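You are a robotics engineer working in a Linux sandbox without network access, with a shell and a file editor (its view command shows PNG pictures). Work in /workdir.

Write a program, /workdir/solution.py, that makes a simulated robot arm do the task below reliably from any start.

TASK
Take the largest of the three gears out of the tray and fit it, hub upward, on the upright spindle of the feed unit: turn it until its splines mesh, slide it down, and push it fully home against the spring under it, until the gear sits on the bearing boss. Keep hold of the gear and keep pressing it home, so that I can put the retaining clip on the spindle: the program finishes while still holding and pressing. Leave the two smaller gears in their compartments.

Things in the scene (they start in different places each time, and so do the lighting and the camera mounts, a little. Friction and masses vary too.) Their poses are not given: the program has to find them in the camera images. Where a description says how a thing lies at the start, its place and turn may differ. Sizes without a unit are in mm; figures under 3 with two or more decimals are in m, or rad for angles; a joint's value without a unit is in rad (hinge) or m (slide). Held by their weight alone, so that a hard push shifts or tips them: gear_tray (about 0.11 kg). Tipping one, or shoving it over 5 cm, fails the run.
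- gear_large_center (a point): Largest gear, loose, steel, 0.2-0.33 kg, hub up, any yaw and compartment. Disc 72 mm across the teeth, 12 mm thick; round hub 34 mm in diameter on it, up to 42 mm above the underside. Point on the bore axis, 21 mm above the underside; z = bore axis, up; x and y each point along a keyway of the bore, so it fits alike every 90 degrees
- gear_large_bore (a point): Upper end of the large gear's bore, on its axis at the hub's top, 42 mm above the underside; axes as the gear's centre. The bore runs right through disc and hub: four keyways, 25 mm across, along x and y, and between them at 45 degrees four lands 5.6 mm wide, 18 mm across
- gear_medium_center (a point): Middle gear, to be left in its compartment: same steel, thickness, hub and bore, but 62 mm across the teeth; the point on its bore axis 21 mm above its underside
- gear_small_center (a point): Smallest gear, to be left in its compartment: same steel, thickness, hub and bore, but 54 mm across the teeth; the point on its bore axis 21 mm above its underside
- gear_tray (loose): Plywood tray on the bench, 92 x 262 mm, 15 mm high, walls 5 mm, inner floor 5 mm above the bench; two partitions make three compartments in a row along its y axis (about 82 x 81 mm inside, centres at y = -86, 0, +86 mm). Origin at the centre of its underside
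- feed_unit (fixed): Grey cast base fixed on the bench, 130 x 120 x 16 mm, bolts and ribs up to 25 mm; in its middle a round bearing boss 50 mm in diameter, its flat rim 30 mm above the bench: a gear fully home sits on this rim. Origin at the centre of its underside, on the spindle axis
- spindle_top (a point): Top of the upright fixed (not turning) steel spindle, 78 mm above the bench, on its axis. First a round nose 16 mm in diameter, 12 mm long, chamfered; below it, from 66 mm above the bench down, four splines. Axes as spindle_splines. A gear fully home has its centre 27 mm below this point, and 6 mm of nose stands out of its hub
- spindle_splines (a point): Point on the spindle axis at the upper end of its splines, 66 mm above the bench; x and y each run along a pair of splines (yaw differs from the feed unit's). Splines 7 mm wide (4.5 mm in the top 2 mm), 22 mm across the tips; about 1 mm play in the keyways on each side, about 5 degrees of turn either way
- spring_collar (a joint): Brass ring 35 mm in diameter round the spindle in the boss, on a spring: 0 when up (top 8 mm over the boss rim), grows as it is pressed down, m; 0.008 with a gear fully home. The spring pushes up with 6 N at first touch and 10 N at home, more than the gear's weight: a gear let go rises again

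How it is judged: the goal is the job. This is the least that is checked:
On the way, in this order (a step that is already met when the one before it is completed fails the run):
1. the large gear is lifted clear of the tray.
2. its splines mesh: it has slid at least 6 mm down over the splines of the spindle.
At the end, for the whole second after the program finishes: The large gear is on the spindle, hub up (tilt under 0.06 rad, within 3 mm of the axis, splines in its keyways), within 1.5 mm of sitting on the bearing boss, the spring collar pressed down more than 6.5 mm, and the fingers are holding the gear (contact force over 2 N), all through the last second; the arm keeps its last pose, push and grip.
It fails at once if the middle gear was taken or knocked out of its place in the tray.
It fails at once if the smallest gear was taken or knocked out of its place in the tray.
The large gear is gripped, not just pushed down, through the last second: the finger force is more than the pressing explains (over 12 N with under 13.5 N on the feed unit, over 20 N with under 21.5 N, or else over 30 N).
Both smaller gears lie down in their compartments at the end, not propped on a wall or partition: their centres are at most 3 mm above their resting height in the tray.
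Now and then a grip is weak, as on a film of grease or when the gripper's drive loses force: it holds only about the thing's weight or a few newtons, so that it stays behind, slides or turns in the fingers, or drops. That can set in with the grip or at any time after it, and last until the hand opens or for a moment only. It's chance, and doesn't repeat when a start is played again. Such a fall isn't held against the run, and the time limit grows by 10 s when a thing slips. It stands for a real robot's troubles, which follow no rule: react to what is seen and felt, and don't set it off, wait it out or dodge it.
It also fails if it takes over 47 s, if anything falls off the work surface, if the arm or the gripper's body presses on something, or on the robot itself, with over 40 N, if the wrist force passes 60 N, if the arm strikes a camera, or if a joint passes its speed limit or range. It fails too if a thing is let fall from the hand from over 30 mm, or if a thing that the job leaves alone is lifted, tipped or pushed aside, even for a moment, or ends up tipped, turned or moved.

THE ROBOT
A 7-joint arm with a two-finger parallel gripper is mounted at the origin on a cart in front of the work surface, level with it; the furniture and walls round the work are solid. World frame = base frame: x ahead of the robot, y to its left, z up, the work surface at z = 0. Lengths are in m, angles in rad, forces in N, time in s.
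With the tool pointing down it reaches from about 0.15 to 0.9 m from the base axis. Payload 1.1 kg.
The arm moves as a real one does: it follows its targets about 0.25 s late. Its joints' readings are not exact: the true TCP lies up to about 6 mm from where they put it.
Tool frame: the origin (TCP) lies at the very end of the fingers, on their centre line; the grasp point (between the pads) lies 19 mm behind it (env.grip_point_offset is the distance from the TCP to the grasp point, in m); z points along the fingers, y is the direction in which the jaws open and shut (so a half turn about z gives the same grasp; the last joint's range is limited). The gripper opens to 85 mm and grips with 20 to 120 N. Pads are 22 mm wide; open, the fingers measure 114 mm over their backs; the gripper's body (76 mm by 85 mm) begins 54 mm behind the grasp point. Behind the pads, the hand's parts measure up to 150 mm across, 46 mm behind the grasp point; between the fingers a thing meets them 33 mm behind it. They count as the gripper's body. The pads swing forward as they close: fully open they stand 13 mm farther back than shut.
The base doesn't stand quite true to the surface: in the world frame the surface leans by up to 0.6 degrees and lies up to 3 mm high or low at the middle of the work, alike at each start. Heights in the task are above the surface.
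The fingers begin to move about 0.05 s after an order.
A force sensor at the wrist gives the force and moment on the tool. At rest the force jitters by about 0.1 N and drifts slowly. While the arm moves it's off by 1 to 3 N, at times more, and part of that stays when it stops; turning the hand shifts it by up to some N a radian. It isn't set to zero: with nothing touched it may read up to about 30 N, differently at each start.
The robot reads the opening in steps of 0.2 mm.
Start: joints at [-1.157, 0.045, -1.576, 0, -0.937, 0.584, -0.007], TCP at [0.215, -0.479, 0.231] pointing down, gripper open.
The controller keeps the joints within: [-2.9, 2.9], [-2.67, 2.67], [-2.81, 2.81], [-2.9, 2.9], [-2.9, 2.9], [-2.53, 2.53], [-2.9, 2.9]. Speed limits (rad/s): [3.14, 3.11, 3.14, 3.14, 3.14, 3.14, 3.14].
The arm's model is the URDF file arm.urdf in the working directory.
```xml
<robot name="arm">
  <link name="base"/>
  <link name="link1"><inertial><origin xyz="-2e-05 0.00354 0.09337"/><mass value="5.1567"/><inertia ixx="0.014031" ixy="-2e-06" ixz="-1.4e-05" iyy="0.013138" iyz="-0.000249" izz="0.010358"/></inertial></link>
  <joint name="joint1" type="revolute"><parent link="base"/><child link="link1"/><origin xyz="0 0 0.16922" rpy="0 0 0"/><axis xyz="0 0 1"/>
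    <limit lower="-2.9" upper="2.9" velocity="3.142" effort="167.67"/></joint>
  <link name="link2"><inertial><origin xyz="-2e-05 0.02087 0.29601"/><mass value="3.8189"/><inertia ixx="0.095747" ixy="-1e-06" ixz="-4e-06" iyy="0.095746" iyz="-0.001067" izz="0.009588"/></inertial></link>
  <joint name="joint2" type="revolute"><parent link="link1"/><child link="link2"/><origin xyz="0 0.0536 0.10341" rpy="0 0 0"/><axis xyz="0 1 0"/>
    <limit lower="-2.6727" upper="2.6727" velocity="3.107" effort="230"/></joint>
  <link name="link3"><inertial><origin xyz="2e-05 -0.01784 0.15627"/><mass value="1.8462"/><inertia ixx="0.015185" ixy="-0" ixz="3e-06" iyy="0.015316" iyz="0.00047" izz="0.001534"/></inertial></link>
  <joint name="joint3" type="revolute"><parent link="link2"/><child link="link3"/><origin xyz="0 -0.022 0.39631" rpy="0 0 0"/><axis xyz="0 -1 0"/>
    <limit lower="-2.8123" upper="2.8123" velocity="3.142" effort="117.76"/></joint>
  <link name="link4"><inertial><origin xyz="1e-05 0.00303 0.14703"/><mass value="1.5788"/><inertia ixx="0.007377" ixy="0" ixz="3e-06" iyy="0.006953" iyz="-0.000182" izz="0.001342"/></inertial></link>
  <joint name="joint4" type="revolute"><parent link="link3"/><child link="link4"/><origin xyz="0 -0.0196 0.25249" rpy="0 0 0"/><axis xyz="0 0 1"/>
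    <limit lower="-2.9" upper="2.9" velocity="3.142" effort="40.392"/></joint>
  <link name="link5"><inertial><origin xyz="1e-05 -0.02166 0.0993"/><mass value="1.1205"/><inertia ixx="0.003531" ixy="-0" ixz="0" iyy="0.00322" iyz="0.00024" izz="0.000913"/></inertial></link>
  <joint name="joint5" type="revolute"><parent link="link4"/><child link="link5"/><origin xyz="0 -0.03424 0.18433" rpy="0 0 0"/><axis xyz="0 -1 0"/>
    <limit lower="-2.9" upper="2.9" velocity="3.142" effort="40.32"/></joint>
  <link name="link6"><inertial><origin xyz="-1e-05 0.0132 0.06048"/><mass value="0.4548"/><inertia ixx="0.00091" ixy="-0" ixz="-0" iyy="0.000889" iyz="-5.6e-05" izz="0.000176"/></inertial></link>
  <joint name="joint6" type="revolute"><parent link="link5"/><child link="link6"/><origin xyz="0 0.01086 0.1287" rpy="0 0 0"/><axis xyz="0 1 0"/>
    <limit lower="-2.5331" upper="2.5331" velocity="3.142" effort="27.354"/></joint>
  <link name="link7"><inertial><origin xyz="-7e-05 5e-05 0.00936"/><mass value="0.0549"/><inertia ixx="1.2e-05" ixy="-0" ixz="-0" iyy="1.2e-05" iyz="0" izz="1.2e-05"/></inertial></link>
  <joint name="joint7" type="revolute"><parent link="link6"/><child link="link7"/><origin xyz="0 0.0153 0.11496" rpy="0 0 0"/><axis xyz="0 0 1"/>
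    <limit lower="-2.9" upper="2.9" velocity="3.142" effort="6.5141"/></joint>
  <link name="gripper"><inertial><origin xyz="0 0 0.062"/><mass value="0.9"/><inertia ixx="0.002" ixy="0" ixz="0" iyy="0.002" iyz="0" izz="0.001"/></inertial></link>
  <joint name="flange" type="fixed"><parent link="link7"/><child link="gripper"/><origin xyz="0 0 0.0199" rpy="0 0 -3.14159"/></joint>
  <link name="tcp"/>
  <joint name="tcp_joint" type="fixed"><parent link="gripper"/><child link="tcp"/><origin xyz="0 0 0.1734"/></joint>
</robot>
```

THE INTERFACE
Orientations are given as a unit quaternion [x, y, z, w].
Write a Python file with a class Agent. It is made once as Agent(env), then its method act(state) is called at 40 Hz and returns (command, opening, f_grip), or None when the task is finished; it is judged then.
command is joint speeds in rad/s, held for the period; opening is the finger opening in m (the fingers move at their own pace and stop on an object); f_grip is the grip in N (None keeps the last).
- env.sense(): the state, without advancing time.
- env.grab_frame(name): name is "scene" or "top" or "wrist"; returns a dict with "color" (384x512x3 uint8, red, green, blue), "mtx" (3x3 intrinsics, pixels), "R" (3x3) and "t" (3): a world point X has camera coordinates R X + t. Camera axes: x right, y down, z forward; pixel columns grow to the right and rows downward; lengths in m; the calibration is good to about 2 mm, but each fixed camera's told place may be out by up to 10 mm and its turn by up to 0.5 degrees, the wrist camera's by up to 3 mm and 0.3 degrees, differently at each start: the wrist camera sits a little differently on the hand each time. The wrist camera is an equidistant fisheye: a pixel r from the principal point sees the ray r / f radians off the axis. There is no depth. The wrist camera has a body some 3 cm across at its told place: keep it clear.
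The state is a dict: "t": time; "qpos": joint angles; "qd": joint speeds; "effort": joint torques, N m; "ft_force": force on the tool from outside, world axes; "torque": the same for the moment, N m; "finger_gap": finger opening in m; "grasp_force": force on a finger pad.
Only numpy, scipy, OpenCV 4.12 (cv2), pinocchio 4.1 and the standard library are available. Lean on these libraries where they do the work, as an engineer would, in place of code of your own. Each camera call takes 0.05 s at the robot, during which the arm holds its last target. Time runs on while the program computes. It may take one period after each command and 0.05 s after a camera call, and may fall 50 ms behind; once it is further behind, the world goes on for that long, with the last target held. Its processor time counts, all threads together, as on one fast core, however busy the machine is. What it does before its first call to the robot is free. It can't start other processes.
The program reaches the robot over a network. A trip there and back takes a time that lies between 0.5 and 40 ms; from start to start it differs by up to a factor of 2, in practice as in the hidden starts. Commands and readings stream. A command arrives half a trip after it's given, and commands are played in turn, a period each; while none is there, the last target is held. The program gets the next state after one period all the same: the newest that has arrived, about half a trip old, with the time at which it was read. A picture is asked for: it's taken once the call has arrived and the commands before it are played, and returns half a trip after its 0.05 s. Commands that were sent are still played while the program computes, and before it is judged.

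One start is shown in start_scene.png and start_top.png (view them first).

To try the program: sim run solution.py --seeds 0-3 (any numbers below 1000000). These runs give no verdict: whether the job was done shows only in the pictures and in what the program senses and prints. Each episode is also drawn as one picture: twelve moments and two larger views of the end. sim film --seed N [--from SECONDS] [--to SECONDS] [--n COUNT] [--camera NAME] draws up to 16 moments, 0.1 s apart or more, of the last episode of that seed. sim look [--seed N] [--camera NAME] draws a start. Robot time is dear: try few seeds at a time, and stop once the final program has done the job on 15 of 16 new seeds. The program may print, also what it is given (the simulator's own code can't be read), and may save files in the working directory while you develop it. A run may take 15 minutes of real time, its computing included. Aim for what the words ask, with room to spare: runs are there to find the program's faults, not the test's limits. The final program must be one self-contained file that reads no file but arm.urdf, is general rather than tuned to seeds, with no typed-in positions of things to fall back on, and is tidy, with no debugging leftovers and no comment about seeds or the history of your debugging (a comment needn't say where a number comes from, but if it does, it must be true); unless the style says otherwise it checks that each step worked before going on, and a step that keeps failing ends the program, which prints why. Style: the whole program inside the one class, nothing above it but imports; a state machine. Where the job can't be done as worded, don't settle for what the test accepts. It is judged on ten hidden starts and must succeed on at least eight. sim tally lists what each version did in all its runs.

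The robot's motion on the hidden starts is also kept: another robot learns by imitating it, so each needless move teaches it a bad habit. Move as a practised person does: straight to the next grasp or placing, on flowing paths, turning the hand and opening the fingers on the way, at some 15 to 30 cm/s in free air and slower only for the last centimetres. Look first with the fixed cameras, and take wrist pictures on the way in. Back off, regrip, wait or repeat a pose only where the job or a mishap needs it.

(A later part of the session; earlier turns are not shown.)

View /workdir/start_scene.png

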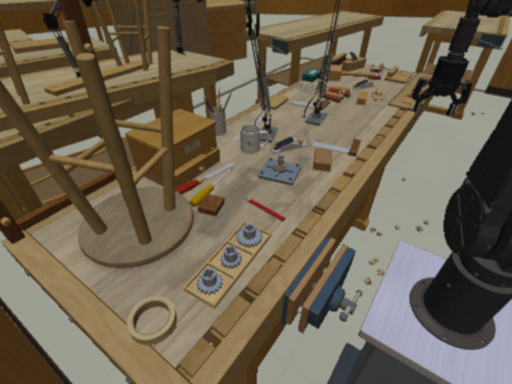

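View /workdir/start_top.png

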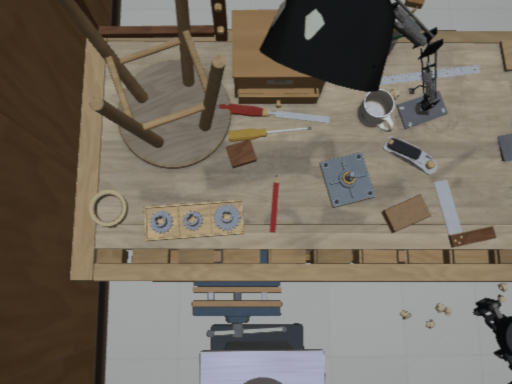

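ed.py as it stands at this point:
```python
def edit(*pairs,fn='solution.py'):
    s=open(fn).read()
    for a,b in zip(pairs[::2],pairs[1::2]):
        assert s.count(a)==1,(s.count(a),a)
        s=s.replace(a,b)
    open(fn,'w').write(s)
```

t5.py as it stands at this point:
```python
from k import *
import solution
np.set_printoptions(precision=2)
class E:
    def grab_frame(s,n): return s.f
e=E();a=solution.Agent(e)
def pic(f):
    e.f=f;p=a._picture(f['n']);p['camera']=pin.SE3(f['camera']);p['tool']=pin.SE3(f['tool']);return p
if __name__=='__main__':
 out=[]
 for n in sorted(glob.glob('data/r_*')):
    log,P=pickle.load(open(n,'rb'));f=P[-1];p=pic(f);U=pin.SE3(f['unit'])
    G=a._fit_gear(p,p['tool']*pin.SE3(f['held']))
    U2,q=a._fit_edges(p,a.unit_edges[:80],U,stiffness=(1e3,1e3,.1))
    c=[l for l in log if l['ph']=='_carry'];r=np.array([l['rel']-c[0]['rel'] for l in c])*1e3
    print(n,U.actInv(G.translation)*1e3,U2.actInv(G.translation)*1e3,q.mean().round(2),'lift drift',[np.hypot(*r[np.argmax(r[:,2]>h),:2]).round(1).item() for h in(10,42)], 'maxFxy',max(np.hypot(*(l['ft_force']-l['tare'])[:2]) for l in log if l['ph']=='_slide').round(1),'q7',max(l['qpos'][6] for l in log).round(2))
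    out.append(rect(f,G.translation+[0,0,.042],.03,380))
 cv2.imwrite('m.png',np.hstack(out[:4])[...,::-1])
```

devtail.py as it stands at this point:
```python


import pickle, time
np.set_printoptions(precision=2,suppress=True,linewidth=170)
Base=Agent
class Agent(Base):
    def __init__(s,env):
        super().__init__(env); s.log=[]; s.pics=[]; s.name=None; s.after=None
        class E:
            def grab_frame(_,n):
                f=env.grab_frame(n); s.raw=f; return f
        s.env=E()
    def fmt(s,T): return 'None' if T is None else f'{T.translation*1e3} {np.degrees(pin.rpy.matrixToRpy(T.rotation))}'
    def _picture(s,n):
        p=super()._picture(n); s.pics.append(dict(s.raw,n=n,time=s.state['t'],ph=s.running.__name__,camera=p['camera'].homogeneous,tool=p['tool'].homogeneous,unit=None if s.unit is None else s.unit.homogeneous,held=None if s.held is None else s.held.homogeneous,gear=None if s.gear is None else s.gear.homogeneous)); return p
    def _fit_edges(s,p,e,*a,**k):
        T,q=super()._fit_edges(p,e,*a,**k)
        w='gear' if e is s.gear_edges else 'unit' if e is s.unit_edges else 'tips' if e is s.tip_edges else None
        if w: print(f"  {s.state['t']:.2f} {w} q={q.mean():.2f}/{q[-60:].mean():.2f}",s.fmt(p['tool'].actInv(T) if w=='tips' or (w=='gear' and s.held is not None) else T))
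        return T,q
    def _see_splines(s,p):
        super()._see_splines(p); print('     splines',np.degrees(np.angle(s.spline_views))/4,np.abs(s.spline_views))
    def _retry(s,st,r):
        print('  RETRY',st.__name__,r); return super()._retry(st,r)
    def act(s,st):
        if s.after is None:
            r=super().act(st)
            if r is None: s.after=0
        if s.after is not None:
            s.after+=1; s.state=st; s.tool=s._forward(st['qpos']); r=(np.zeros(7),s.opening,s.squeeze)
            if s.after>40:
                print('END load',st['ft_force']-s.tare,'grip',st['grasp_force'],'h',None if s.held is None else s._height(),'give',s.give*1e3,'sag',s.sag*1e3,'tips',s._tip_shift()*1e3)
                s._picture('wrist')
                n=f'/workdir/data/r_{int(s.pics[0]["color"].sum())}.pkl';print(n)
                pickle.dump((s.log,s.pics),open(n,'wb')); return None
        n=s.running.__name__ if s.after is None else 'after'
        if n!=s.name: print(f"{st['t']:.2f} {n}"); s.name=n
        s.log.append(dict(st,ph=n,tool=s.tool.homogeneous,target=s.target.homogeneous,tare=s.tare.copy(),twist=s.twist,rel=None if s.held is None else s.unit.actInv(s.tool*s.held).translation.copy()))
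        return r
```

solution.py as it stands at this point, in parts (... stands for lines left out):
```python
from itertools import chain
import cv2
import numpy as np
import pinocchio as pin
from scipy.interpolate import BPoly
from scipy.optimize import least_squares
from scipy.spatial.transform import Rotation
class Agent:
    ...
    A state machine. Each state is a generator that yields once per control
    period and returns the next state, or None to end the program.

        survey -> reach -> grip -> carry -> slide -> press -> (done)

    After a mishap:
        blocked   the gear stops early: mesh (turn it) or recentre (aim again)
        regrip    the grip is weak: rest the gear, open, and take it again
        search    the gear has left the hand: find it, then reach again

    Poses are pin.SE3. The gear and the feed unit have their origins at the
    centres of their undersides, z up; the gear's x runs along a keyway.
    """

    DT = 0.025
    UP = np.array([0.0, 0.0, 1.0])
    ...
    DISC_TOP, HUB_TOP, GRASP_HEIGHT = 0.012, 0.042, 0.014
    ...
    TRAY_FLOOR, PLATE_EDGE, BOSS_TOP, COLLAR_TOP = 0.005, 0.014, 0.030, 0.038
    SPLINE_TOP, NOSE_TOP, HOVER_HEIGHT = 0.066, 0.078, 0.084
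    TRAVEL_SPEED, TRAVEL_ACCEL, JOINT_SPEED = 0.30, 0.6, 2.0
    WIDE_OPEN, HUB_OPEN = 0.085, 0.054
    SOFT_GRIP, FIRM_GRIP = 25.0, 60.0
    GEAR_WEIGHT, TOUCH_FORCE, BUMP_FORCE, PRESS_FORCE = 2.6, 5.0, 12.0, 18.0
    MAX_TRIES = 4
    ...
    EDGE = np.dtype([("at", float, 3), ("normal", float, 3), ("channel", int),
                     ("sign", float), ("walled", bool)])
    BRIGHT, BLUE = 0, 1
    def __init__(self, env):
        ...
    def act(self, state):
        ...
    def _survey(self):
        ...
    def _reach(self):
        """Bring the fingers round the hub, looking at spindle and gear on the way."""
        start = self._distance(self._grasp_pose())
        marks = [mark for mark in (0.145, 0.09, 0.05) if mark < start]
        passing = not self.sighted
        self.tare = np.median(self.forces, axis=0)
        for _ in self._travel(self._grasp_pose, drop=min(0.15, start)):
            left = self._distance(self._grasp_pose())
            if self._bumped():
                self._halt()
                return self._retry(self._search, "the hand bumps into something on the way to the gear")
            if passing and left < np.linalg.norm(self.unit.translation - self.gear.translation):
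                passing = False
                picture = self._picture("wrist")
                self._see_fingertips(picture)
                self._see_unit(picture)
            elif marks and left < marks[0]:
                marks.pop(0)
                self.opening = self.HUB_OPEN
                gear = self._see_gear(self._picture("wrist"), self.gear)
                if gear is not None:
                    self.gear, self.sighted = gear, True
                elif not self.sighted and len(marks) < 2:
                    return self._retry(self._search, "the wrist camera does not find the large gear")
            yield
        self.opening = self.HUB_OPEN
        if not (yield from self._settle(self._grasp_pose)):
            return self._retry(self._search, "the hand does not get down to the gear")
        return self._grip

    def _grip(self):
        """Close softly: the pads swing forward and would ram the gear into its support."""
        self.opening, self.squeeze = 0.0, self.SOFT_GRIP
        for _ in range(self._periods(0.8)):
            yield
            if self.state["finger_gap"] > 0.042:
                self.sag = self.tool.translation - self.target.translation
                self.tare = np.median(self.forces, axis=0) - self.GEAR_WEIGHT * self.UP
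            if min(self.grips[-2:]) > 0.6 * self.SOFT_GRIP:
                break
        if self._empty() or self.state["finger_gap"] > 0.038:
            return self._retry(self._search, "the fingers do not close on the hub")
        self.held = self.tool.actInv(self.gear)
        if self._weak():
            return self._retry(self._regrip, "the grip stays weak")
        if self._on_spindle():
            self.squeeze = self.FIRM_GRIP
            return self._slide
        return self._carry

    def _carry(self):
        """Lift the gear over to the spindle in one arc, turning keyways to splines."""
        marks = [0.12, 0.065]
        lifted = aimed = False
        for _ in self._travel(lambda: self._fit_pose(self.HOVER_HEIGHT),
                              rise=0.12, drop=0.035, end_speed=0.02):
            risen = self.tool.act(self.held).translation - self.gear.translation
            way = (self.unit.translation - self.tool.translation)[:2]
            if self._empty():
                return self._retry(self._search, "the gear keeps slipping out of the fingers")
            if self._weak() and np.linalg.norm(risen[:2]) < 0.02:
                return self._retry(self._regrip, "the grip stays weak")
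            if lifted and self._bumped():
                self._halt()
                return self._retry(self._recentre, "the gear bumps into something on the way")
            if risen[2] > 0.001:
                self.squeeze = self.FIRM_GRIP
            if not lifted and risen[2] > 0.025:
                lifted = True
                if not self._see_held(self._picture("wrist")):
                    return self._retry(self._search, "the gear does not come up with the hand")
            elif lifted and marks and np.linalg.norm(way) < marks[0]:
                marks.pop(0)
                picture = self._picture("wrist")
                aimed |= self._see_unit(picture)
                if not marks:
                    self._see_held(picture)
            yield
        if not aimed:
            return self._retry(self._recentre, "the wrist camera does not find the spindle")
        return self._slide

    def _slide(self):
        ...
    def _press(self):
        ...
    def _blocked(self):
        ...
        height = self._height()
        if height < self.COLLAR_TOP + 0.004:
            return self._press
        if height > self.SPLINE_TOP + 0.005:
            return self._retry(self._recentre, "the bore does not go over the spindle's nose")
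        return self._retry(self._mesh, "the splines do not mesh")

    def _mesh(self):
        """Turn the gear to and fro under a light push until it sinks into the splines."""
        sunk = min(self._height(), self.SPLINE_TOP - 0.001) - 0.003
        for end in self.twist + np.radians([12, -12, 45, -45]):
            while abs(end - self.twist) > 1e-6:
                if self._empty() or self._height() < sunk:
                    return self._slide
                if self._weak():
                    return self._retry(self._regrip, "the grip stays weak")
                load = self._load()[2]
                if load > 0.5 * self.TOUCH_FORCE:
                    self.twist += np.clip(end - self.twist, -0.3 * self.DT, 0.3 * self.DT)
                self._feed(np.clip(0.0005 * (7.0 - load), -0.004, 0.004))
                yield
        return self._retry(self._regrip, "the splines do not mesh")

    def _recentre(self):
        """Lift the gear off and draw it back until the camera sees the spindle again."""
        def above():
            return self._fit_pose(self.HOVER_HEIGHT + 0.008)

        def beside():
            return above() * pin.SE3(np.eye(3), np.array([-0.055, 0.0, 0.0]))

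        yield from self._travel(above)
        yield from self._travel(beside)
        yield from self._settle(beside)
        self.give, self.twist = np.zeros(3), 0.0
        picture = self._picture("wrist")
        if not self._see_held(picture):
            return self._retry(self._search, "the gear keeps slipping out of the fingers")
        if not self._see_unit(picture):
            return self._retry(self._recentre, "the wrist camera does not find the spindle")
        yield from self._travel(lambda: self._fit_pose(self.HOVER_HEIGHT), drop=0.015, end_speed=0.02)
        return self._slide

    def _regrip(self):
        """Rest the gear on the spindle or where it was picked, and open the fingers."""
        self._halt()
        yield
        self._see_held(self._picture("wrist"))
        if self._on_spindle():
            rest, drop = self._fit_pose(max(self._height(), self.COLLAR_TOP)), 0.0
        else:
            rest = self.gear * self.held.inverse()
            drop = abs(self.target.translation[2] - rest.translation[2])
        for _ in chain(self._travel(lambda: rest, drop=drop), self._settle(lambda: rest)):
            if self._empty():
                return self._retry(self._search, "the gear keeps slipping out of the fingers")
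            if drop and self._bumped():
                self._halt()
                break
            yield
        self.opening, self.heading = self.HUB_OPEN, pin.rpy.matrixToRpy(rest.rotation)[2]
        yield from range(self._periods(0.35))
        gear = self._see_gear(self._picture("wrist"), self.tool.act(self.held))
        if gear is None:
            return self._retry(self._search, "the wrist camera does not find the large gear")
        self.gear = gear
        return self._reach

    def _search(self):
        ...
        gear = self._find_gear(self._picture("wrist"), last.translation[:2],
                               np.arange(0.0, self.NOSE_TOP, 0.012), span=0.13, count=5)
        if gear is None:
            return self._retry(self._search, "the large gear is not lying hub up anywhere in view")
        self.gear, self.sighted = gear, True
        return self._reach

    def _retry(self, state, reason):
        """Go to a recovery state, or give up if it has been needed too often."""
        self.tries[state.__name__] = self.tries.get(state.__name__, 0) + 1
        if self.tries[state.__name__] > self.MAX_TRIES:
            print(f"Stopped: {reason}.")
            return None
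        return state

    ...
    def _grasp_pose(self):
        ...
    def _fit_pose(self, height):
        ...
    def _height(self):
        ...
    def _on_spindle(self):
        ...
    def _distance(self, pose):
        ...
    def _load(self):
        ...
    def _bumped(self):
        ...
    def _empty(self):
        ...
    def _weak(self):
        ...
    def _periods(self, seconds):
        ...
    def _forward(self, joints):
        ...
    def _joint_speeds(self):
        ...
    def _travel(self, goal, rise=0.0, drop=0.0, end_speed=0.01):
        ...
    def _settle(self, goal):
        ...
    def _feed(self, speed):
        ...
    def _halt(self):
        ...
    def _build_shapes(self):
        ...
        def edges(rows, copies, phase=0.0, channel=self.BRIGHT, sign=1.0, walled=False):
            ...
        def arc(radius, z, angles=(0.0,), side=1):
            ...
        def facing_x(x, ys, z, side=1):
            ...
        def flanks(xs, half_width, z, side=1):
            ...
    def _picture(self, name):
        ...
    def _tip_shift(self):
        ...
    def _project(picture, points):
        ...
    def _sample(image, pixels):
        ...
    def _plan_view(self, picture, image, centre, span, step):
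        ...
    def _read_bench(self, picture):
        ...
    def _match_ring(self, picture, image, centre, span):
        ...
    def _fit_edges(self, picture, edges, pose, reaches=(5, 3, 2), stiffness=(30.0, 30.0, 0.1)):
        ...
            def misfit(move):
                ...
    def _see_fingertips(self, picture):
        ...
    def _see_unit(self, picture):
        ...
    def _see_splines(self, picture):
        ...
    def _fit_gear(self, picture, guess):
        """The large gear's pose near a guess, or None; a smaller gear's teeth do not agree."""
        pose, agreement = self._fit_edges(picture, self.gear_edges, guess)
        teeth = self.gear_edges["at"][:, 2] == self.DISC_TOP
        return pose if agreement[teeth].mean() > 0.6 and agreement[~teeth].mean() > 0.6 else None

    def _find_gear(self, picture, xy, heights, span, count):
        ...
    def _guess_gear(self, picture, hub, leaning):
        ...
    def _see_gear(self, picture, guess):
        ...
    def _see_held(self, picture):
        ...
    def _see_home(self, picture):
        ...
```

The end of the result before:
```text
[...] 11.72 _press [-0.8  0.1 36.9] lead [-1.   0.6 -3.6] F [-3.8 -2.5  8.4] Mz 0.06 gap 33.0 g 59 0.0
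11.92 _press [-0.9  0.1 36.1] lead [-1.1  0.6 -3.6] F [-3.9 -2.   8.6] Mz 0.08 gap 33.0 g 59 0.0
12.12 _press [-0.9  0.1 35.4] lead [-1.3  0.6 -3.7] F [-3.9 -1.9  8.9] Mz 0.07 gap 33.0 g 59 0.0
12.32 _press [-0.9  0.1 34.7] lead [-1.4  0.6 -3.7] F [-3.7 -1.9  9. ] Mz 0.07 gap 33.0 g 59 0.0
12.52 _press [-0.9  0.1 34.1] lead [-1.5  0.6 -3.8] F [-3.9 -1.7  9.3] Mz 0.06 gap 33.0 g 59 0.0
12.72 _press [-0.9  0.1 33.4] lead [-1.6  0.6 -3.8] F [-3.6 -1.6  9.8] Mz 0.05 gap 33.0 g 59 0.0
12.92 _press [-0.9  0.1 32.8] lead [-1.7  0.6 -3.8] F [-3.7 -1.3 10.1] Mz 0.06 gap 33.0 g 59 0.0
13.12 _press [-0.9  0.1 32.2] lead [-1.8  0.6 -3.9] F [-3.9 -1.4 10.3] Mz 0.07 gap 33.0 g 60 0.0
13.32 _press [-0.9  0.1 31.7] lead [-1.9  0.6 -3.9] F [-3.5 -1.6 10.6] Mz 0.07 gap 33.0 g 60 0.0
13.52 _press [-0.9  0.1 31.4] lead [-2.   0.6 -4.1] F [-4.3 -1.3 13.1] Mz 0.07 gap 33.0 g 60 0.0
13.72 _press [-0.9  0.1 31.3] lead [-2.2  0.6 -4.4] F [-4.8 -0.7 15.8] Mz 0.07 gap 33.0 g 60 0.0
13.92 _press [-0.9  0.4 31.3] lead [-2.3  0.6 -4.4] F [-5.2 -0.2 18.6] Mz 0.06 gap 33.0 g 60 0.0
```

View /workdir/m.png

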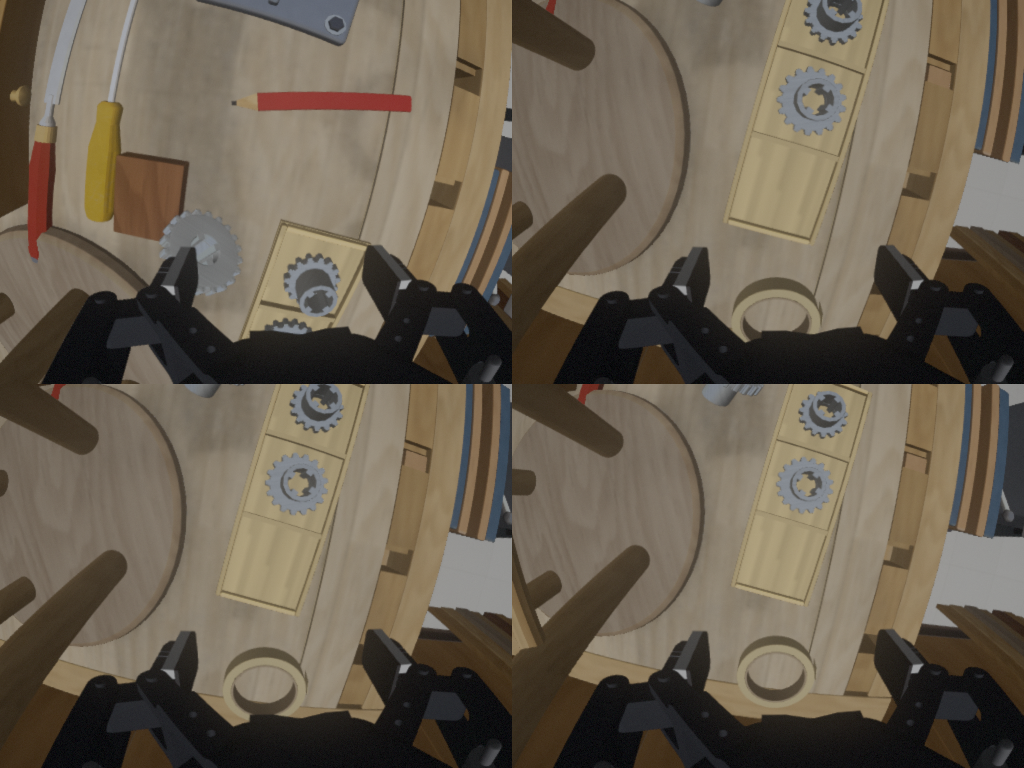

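```bash
cd /workdir; python3 - <<'E'
from ed import edit
s=open('solution.py').read()
a=s.index('    def _mesh(self)');b=s.index('    def _recentre(self)')
s=s[:a]+'''    def _mesh(self):
        """Turn the gear to and fro while it rests on the splines, and lower it when they give way."""
        sunk = min(self._height() - 0.003, self.SPLINE_TOP - 0.003)
        moment = self.state["torque"][2]
        for end in self.twist + np.radians([12, -45, 45]):
            way = np.sign(end - self.twist)
            while way * (end - self.twist) > 0 and way * (moment - self.state["torque"][2]) < 0.5:
                if self._empty() or self._height() < sunk:
                    return self._slide
                if self._weak():
                    return self._retry(self._regrip, "the grip stays weak")
                load = self._load()[2]
                if load > 0.5 * self.TOUCH_FORCE:
                    self.twist += way * 0.3 * self.DT
                    self._feed(-0.003 if load > self.PRESS_FORCE else 0.0)
                else:
                    self._feed(0.006)
                yield
        return self._retry(self._regrip, "the splines do not mesh")

'''+s[b:]
a=s.index('    def _regrip(self)');b=s.index('    def _retry(self')
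s=s[:a]+'''    def _put_back(self):
        """Set a weakly held gear down where it was picked."""
        self._halt()
        yield
        self._see_held(self._picture("wrist"))
        rest = self.gear * self.held.inverse()
        drop = abs(self.target.translation[2] - rest.translation[2])
        for _ in chain(self._travel(lambda: rest, drop=drop), self._settle(lambda: rest)):
            if self._empty():
                return self._retry(self._search, "the gear keeps slipping out of the fingers")
            if self._bumped():
                self._halt()
                break
            yield
        return self._regrip

    def _regrip(self):
        """Open the fingers round the resting gear, to take a fresh hold of it."""
        on_spindle = self._on_spindle()
        self.opening, self.heading = self.HUB_OPEN, pin.rpy.matrixToRpy(self.target.rotation)[2]
        yield from range(self._periods(0.35))
        gear = self._see_gear(self._picture("wrist"), self.tool * self.held)
        if gear is None:
            return self._retry(self._search, "the wrist camera does not find the large gear")
        self.gear = gear
        # The spring lifts a released gear into the hand, and gives way again as the fingers close.
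        sprung = on_spindle and self.tool.actInv(gear).translation[2] < self.GRASP_HEIGHT + 0.003
        return self._grip if sprung and self._height() < self.COLLAR_TOP + 0.002 else self._reach

    def _search(self):
        """Open the hand and look for the gear from above where it was last known."""
        if self.held is not None:
            self.gear, self.held = self.tool * self.held, None
        self.opening = self.WIDE_OPEN
        last = self.gear.translation[:2]
        lookout = pin.SE3(pin.rpy.rpyToMatrix(np.pi, 0.0, self.heading),
                          np.append(last, 0.07 + 0.04 * self.tries["_search"]))
        yield from self._travel(lambda: lookout)
        yield from self._settle(lambda: lookout)
        gear = self._find_gear(self._picture("wrist"), last, np.arange(0.0, self.NOSE_TOP, 0.012),
                               span=0.13, count=5)
        if gear is None:
            return self._retry(self._search, "the large gear is not lying hub up anywhere in view")
        self.gear, self.sighted = gear, True
        return self._reach

'''+s[b:]
open('solution.py','w').write(s)
edit('''< 0.02:
                return self._retry(self._regrip''','''< 0.02:
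                return self._retry(self._put_back''',
'''        regrip    the grip is weak: rest the gear, open, and take it again
''','''        put_back  the grip is weak just after lifting: set the gear down, then regrip
        regrip    the grip is weak on a resting gear: open, and take it again
''',
'''            if self.state["finger_gap"] > 0.042:
                self.sag = self.tool.translation - self.target.translation
                self.tare = np.median(self.forces, axis=0) - self.GEAR_WEIGHT * self.UP
''','''            if self.state["finger_gap"] > 0.042 and self.held is None:
                self.sag = self.tool.translation - self.target.translation
                self.tare = np.median(self.forces, axis=0) - self.GEAR_WEIGHT * self.UP
''',
'''        self.tare = np.median(self.forces, axis=0)
        for _''','''        if self.held is None:
            self.tare = np.median(self.forces, axis=0)
        for _''',
'''            self.squeeze = self.FIRM_GRIP
            return self._slide''','''            self.squeeze = self.FIRM_GRIP
            self._see_held(self._picture("wrist"))
            return self._slide''',
'agreement[teeth].mean() > 0.6 and agreement[~teeth].mean() > 0.6','agreement[teeth].mean() > 0.65 and agreement[~teeth].mean() > 0.5')
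edit('{q[-60:].mean():.2f}',"{q[e['at'][:,2]<.02].mean():.2f}",fn='devtail.py')
E
python3 - <<'E'
from t5 import *
t=a.gear_edges['at'][:,2]==.012
for n in sorted(glob.glob('data/r_*')):
    log,P=pickle.load(open(n,'rb'));o=[]
    for f in P:
        if f['held'] is None or f['ph'] not in('_carry','_press'): continue
        p=pic(f);T,q=a._fit_edges(p,a.gear_edges,p['tool']*pin.SE3(f['held']));o.append('%.2f/%.2f'%(q[t].mean(),q[~t].mean()))
    print(*o)
E
cat > mkfault.sh <<'E'
(cat solution.py devtail.py faulttail.py; echo "FAULTS=dict(zip([66237453,64484789,63326294,61367147,64645619,65185982,62583593],[$1]))") | sed 's/FAULTS\[int(s.pics\[0\]\[.color.\].sum())\]/FAULTS[min(FAULTS,key=lambda k:abs(k-int(s.pics[0]["color"].sum())))]/' > fault.py
E
sh mkfault.sh "('yaw',30),('yaw',-13),('drop',.07,.25),('drop',.35,.25),('weak','_press',0,.032),('drop',.475,.25)"; sim run fault.py --seeds 3-8 | grep -v "splines \[\|unit q\|tips q"
```

```text
0.75/0.96 0.24/0.08 0.80/0.94 0.80/0.95 0.80/0.93 0.80/0.85 0.80/0.85
0.79/0.99
0.76/0.96 0.80/0.95 0.80/0.93 0.76/0.89 0.76/0.89
0.71/0.97 0.77/0.98 0.77/0.98 0.77/0.92 0.81/0.92
0.92/0.93 0.88/0.95 0.88/0.95 0.81/0.89 0.81/0.89
0.87/0.96 0.87/0.97 0.90/0.97 0.90/0.88 0.90/0.88
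0.76/0.98 0.75/0.98 0.76/0.98 0.79/0.92 0.76/0.92
seed 3: ran (16.56 s, 0.38 s of it while the program computed)
  peaks (forces smoothed over 0.04 s; joint_speed as a share of its limit): {'wrist_N': 18.72, 'joint_speed': 0.29}
  printed:
    0.00 _reach
    FAULT ('yaw', 30)
      2.98 gear q=0.94/0.88 [532.56  87.29   7.34] [ -0.14  -0.21 -19.76]
      3.24 gear q=0.95/0.89 [531.98  86.81   6.25] [ -0.41  -0.1  -19.78]
      3.49 gear q=0.96/0.90 [532.09  86.1    6.7 ] [ -0.33  -0.53 -19.83]
    4.21 _grip
    4.46 _carry
      5.13 gear q=0.92/0.83 [ 0.96  0.25 13.98] [-179.87   -0.17  -62.22]
      6.28 gear q=0.92/0.83 [ 0.95  0.27 14.1 ] [-179.92   -0.16  -62.21]
    6.74 _slide
    7.92 _blocked
      7.94 gear q=0.91/0.80 [ 0.98  0.22 13.99] [-179.97   -0.08  -62.23]
      RETRY _mesh the splines do not mesh
    7.94 _mesh
    11.69 _slide
    12.42 _press
      14.09 gear q=0.87/0.83 [ 1.32  0.29 13.98] [179.5    0.09 -62.32]
    Gear home: pressing with 19 N, gripping with 61 N.
    14.18 after
    END load [-5.73  2.92 20.25] grip 61.51956981047988 h 0.031681646148232226 give [-1.17  0.06  0.  ] sag [0.87 0.07 1.3 ] tips [ 0.04 -0.35 -1.21]
    /workdir/data/r_66237453.pkl
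seed 4: ran (23.84 s, 0.14 s of it while the program computed)
  peaks (forces smoothed over 0.04 s; joint_speed as a share of its limit): {'wrist_N': 29.87, 'joint_speed': 0.36}
  printed:
    0.00 _reach
    FAULT ('yaw', -13)
      3.23 gear q=0.91/0.80 [516.76 259.45   8.  ] [ -0.41  -0.15 -29.65]
      3.48 gear q=0.96/0.93 [516.75 259.26   7.23] [ -0.23  -0.   -29.39]
      3.77 gear q=0.93/0.85 [516.67 258.59   7.53] [ -0.21  -0.01 -29.3 ]
    4.48 _grip
    4.73 _carry
      5.41 gear q=0.91/0.81 [ 1.21  0.06 14.73] [-179.95    0.1   -56.44]
      6.99 gear q=0.77/0.83 [ 1.19  0.01 15.88] [-179.83    0.15  -60.75]
    7.46 _slide
    8.66 _blocked
      8.68 gear q=0.76/0.80 [ 1.14  0.   15.74] [-179.72    0.09  -60.71]
      RETRY _mesh the splines do not mesh
    8.68 _mesh
    19.02 _slide
    19.73 _press
      21.38 gear q=0.74/0.83 [ 1.26 -0.08 15.93] [-179.94    0.35  -60.61]
    Gear home: pressing with 18 N, gripping with 62 N.
    21.47 after
    END load [ 0.29  0.46 18.26] grip 61.935897655785084 h 0.03086955037945095 give [-0.86  1.06  0.  ] sag [0.73 0.65 1.33] tips [ 0.36 -0.43  2.65]
    /workdir/data/r_64484789.pkl
seed 5: ran (18.63 s, 0.48 s of it while the program computed)
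  peaks (forces smoothed over 0.04 s; joint_speed as a share of its limit): {'wrist_N': 16.3, 'joint_speed': 0.35}
  printed:
    0.00 _reach
    FAULT ('drop', 0.07, 0.25)
      3.21 gear q=0.97/0.94 [549.98 170.69   7.17] [-0.06  0.23 18.73]
      3.48 gear q=0.96/0.91 [549.74 170.41   6.35] [-0.29  0.27 18.59]
      3.77 gear q=0.97/0.93 [549.86 169.98   6.68] [-0.28 -0.09 18.49]
    4.50 _grip
    4.75 _carry
      5.42 gear q=0.94/0.85 [ 1.02  0.24 14.8 ] [ 179.85   -0.2  -115.7 ]
    FAULT on
      RETRY _search the gear keeps slipping out of the fingers
    6.10 _search
      7.28 gear q=0.60/0.20 [556.73  94.44  -1.39] [ 5.95 -6.1  41.7 ]
      7.28 gear q=0.57/0.08 [554.82 109.01  -6.74] [ 20.27 -12.79  39.24]
      7.28 gear q=0.22/0.18 [551.32  78.25  72.3 ] [-1.72 -5.6  42.12]
      7.28 gear q=0.18/0.20 [555.54  62.97  80.4 ] [-20.37   1.55  41.55]
      7.28 gear q=0.22/0.17 [552.69  51.62  59.16] [ 1.53  1.23 -9.83]
      7.28 gear q=0.25/0.19 [548.73  39.57  44.63] [-19.98   1.94 -11.56]
      7.28 gear q=0.13/0.16 [419.49  92.42  55.15] [ 5.61  0.37 44.69]
      7.28 gear q=0.00/0.00 [440.42  72.98  63.06] [-29.43  -1.57  42.66]
      7.28 gear q=0.12/0.09 [658.41 153.92  51.32] [ -1.83   0.93 -26.26]
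      7.28 gear q=0.16/0.17 [652.57 140.68  91.19] [ 26.13  -2.59 -34.03]
      RETRY _search the large gear is not lying hub up anywhere in view
      8.37 gear q=0.87/0.75 [546.91 134.86  14.82] [-10.84   4.87  14.69]
    8.37 _reach
      8.84 gear q=0.87/0.75 [546.77 134.78  14.73] [-10.98   4.95  14.65]
      9.43 gear q=0.95/0.89 [545.92 134.14  12.78] [-11.08   5.    14.42]
      9.68 gear q=0.96/0.90 [546.   133.74  13.18] [-11.13   5.14  14.38]
    10.38 _grip
    10.63 _carry
      11.31 gear q=0.92/0.86 [ 0.87  0.17 14.44] [-179.97    0.04 -111.78]
      12.32 gear q=0.54/0.17 [-0.34  0.42 17.69] [-178.5     0.2  -113.21]
      12.32 gear q=0.91/0.78 [-1.94  0.03 18.5 ] [-177.13    0.85 -103.72]
    12.82 _slide
    14.88 _press
      16.15 gear q=0.84/0.80 [-1.68  0.17 18.35] [-177.53    0.49 -103.76]
    Gear home: pressing with 19 N, gripping with 62 N.
    16.25 after
    END load [-2.92  1.49 19.61] grip 61.708251759409904 h 0.03191834287544223 give [-0.03  0.    0.  ] sag [0.74 0.38 1.23] tips [2.33 0.27 0.63]
    /workdir/data/r_63326294.pkl
seed 6: ran (13.38 s, 0.74 s of it while the program computed)
  peaks (forces smoothed over 0.04 s; joint_speed as a share of its limit): {'wrist_N': 9.95, 'joint_speed': 0.28}
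  printed:
    0.00 _reach
    FAULT ('drop', 0.35, 0.25)
      3.11 gear q=0.86/0.88 [537.17 133.59   7.05] [-0.7  -0.14 22.04]
      3.38 gear q=0.95/0.89 [536.78 133.06   7.19] [-0.25 -0.35 22.17]
      3.62 gear q=0.97/0.93 [536.56 132.47   7.17] [-0.34 -0.15 22.25]
    4.33 _grip
    4.58 _carry
      5.26 gear q=0.91/0.78 [ 0.82  0.02 14.26] [-179.95    0.14 -102.33]
      6.71 gear q=0.91/0.78 [ 0.84  0.03 14.36] [ 179.97    0.1  -102.36]
    FAULT on
      RETRY _search the gear keeps slipping out of the fingers
    7.15 _search
      7.83 gear q=0.12/0.02 [ 721.62 -324.08   60.92] [  7.01   6.19 -50.87]
      7.83 gear q=0.20/0.10 [ 754.2  -317.75   49.63] [ 37.13  -8.71 -43.74]
      7.83 gear q=0.23/0.16 [ 468.93 -372.4    68.88] [  2.35  -0.91 -26.18]
      7.83 gear q=0.19/0.19 [ 478.88 -373.06   62.12] [ 16.85 -19.75 -27.9 ]
      7.83 gear q=0.23/0.06 [ 670.54 -366.7    47.95] [-3.31 -1.   41.21]
      7.83 gear q=0.17/0.00 [ 653.16 -372.58   65.63] [-3.66 22.47 33.94]
      7.83 gear q=0.00/0.00 [ 599.61 -160.61    0.  ] [  0.     0.   -29.57]
      7.83 gear q=0.00/0.00 [ 603.25 -142.36    4.35] [ 25.14   7.98 -27.79]
      7.83 gear q=0.00/0.00 [ 635.61 -346.61   12.  ] [  0.     0.   -15.75]
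      7.83 gear q=0.00/0.00 [ 647.97 -352.79   14.34] [ -3.74 -18.86 -15.13]
      RETRY _search the large gear is not lying hub up anywhere in view
      8.88 gear q=0.23/0.04 [ 668.32 -365.42   61.49] [-1.13  0.38 40.68]
      8.88 gear q=0.19/0.00 [ 653.25 -378.64   85.45] [-11.72  28.78  34.07]
      8.88 gear q=0.00/0.00 [ 600.61 -160.61   12.  ] [  0.     0.   -31.81]
      8.88 gear q=0.00/0.00 [ 616.45 -152.07   16.05] [ 22.36 -12.33 -34.25]
      8.88 gear q=0.00/0.00 [ 635.61 -344.61   24.  ] [  0.     0.   -14.48]
      8.88 gear q=0.00/0.00 [ 645.52 -353.28   26.12] [ -8.44 -16.26 -13.27]
      8.88 gear q=0.16/0.08 [ 486.41 -249.46   51.66] [-0.53  6.08 -5.17]
      8.88 gear q=0.20/0.13 [ 457.88 -235.03   33.12] [ 5.24 25.82 -7.05]
      8.88 gear q=0.11/0.02 [ 741.78 -330.54   26.8 ] [ 2.46 -2.54 30.73]
      8.88 gear q=0.14/0.00 [ 761.43 -324.71   14.61] [ -2.22 -22.45  44.01]
      RETRY _search the large gear is not lying hub up anywhere in view
      9.87 gear q=0.22/0.04 [ 671.07 -366.63   59.84] [ -1.    -1.16 -15.67]
      9.87 gear q=0.25/0.06 [ 673.35 -383.81   59.26] [-23.56  -8.82 -13.2 ]
      9.87 gear q=0.00/0.00 [ 599.61 -157.61   12.  ] [  0.     0.   -27.79]
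      9.87 gear q=0.00/0.00 [ 590.86 -155.11   13.  ] [ -2.61  12.24 -28.07]
      9.87 gear q=0.00/0.00 [ 635.61 -344.61   24.  ] [  0.     0.   -12.07]
      9.87 gear q=0.08/0.19 [ 648.68 -364.15   30.75] [-16.29 -29.2    8.6 ]
      9.87 gear q=0.00/0.00 [ 687.61 -254.61   36.  ] [  0.     0.   -11.87]
      9.87 gear q=0.00/0.00 [ 674.05 -260.77   38.73] [-12.66  16.6  -13.72]
      9.87 gear q=0.00/0.00 [ 716.49 -363.06    3.06] [  4.22  -4.42 -34.05]
      9.87 gear q=0.00/0.00 [ 726.88 -377.83    3.56] [  4.4  -21.27 -33.93]
      RETRY _search the large gear is not lying hub up anywhere in view
      10.83 gear q=0.25/0.04 [ 671.53 -363.97   67.79] [-0.52 -0.68 -8.98]
      10.83 gear q=0.23/0.02 [ 657.25 -369.86   90.8 ] [-13.17  10.38 -19.89]
      10.83 gear q=0.00/0.00 [ 636.61 -344.61   36.  ] [  0.     0.   -17.01]
      10.83 gear q=0.00/0.00 [ 646.58 -348.35   37.37] [ -0.93 -14.66 -16.89]
      10.83 gear q=0.00/0.00 [ 600.61 -159.61   24.  ] [  0.    0.  -29.2]
      10.83 gear q=0.00/0.00 [ 596.89 -172.     26.04] [-17.55  -3.82 -28.61]
      10.83 gear q=0.17/0.13 [ 506.44 -121.91   59.96] [  2.12  -4.36 -27.59]
      10.83 gear q=0.18/0.09 [ 520.56 -138.63   70.12] [-15.97 -29.61 -18.97]
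      10.83 gear q=0.00/0.00 [ 700.61 -349.61    0.  ] [  0.     0.   -36.07]
      10.83 gear q=0.00/0.00 [ 708.11 -353.36    0.85] [  1.93 -11.37 -36.26]
      RETRY _search the large gear is not lying hub up anywhere in view
    Stopped: the large gear is not lying hub up anywhere in view.
    10.83 after
    END load [-0.28 -0.27  2.76] grip 0.0 h None give [0. 0. 0.] sag [0.88 0.   1.31] tips [-0.08  0.47 -2.13]
    /workdir/data/r_61367147.pkl
seed 7: ran (13.43 s, 0.13 s of it while the program computed)
  peaks (forces smoothed over 0.04 s; joint_speed as a share of its limit): {'wrist_N': 17.68, 'joint_speed': 0.31}
  printed:
    0.00 _reach
    FAULT ('weak', '_press', 0, 0.032)
      2.64 gear q=0.93/0.86 [515.85  76.19   7.77] [-0.24  0.   23.07]
      2.93 gear q=0.94/0.89 [515.77  75.81   6.93] [-0.22 -0.09 23.05]
      3.20 gear q=0.97/0.93 [515.73  75.11   7.12] [-0.34 -0.01 22.99]
    3.89 _grip
    4.14 _carry
      4.82 gear q=0.93/0.86 [ 0.8  -0.06 14.66] [ 179.97    0.19 -108.92]
      5.65 gear q=0.92/0.84 [ 0.85  0.02 14.58] [-179.95    0.08 -108.95]
    6.14 _slide
    8.19 _press
    FAULT on
      RETRY _regrip the grip stays weak
    9.14 _regrip
      9.49 gear q=0.94/0.86 [1.23 0.13 9.52] [ 179.29   -0.25 -109.15]
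    9.49 _grip
      9.81 gear q=0.88/0.81 [ 1.41 -0.04 12.5 ] [ 179.45   -0.05 -109.37]
    9.81 _press
      10.97 gear q=0.87/0.86 [ 1.48 -0.08 12.68] [ 179.19   -0.05 -109.2 ]
    Gear home: pressing with 19 N, gripping with 62 N.
    11.06 after
    END load [-3.21  2.15 19.22] grip 61.518671918169616 h 0.031365947712792296 give [-0.07  0.01  0.  ] sag [0.83 0.08 1.3 ] tips [-0.13 -1.24 -0.54]
    /workdir/data/r_64645619.pkl
seed 8: ran (16.89 s, 0.15 s of it while the program computed)
  peaks (forces smoothed over 0.04 s; joint_speed as a share of its limit): {'wrist_N': 15.48, 'joint_speed': 0.51}
  printed:
    0.00 _reach
    FAULT ('drop', 0.475, 0.25)
      2.89 gear q=0.77/0.88 [489.32 211.89   7.83] [ -0.37  -0.09 -36.26]
      3.16 gear q=0.96/0.93 [489.13 211.72   6.3 ] [ -0.12  -0.4  -36.31]
      3.42 gear q=0.95/0.91 [489.06 210.79   6.95] [ -0.03  -0.28 -36.42]
    4.12 _grip
    4.37 _carry
      5.04 gear q=0.93/0.84 [ 0.59  0.09 14.25] [179.92  -0.02 -35.79]
      6.72 gear q=0.95/0.88 [ 0.63 -0.02 14.37] [-179.97    0.12  -35.58]
    7.22 _slide
    FAULT on
      RETRY _search the gear keeps slipping out of the fingers
    7.72 _search
      9.62 gear q=0.17/0.00 [ 683.73 -335.7    60.21] [ -0.24  -0.12 -25.24]
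      9.62 gear q=0.20/0.06 [ 684.58 -356.5    27.65] [-26.69  -1.43 -18.34]
      9.62 gear q=1.00/1.00 [ 644.26 -237.91   40.52] [ -0.35  -0.59 -24.37]
    9.62 _reach
      10.26 gear q=1.00/1.00 [ 644.33 -237.9    40.12] [ -0.23  -0.7  -24.56]
    10.95 _grip
      11.20 gear q=0.93/0.85 [ 0.25 -0.05 13.9 ] [-179.78   -0.1   -46.17]
    11.20 _blocked
      11.28 gear q=0.94/0.85 [ 0.27  0.1  14.02] [-179.9    -0.22  -46.2 ]
    11.28 _press
      14.43 gear q=0.87/0.80 [ 0.42  0.15 14.09] [179.84   0.01 -46.35]
    Gear home: pressing with 17 N, gripping with 66 N.
    14.52 after
    END load [-2.56  1.66 17.64] grip 65.7355423271656 h 0.03242101445493744 give [-0.01  0.    0.  ] sag [ 0.71 -0.09  1.36] tips [-0.89 -1.44 -0.46]
    /workdir/data/r_65185982.pkl
seed 3 drawn, picture: /workdir/pics/film_24_3.png
seed 4 drawn, picture: /workdir/pics/film_24_4.png
seed 5 drawn, picture: /workdir/pics/film_24_5.png
seed 6 drawn, picture: /workdir/pics/film_24_6.png
seed 7 drawn, picture: /workdir/pics/film_24_7.png
seed 8 drawn, picture: /workdir/pics/film_24_8.png
6 run
```

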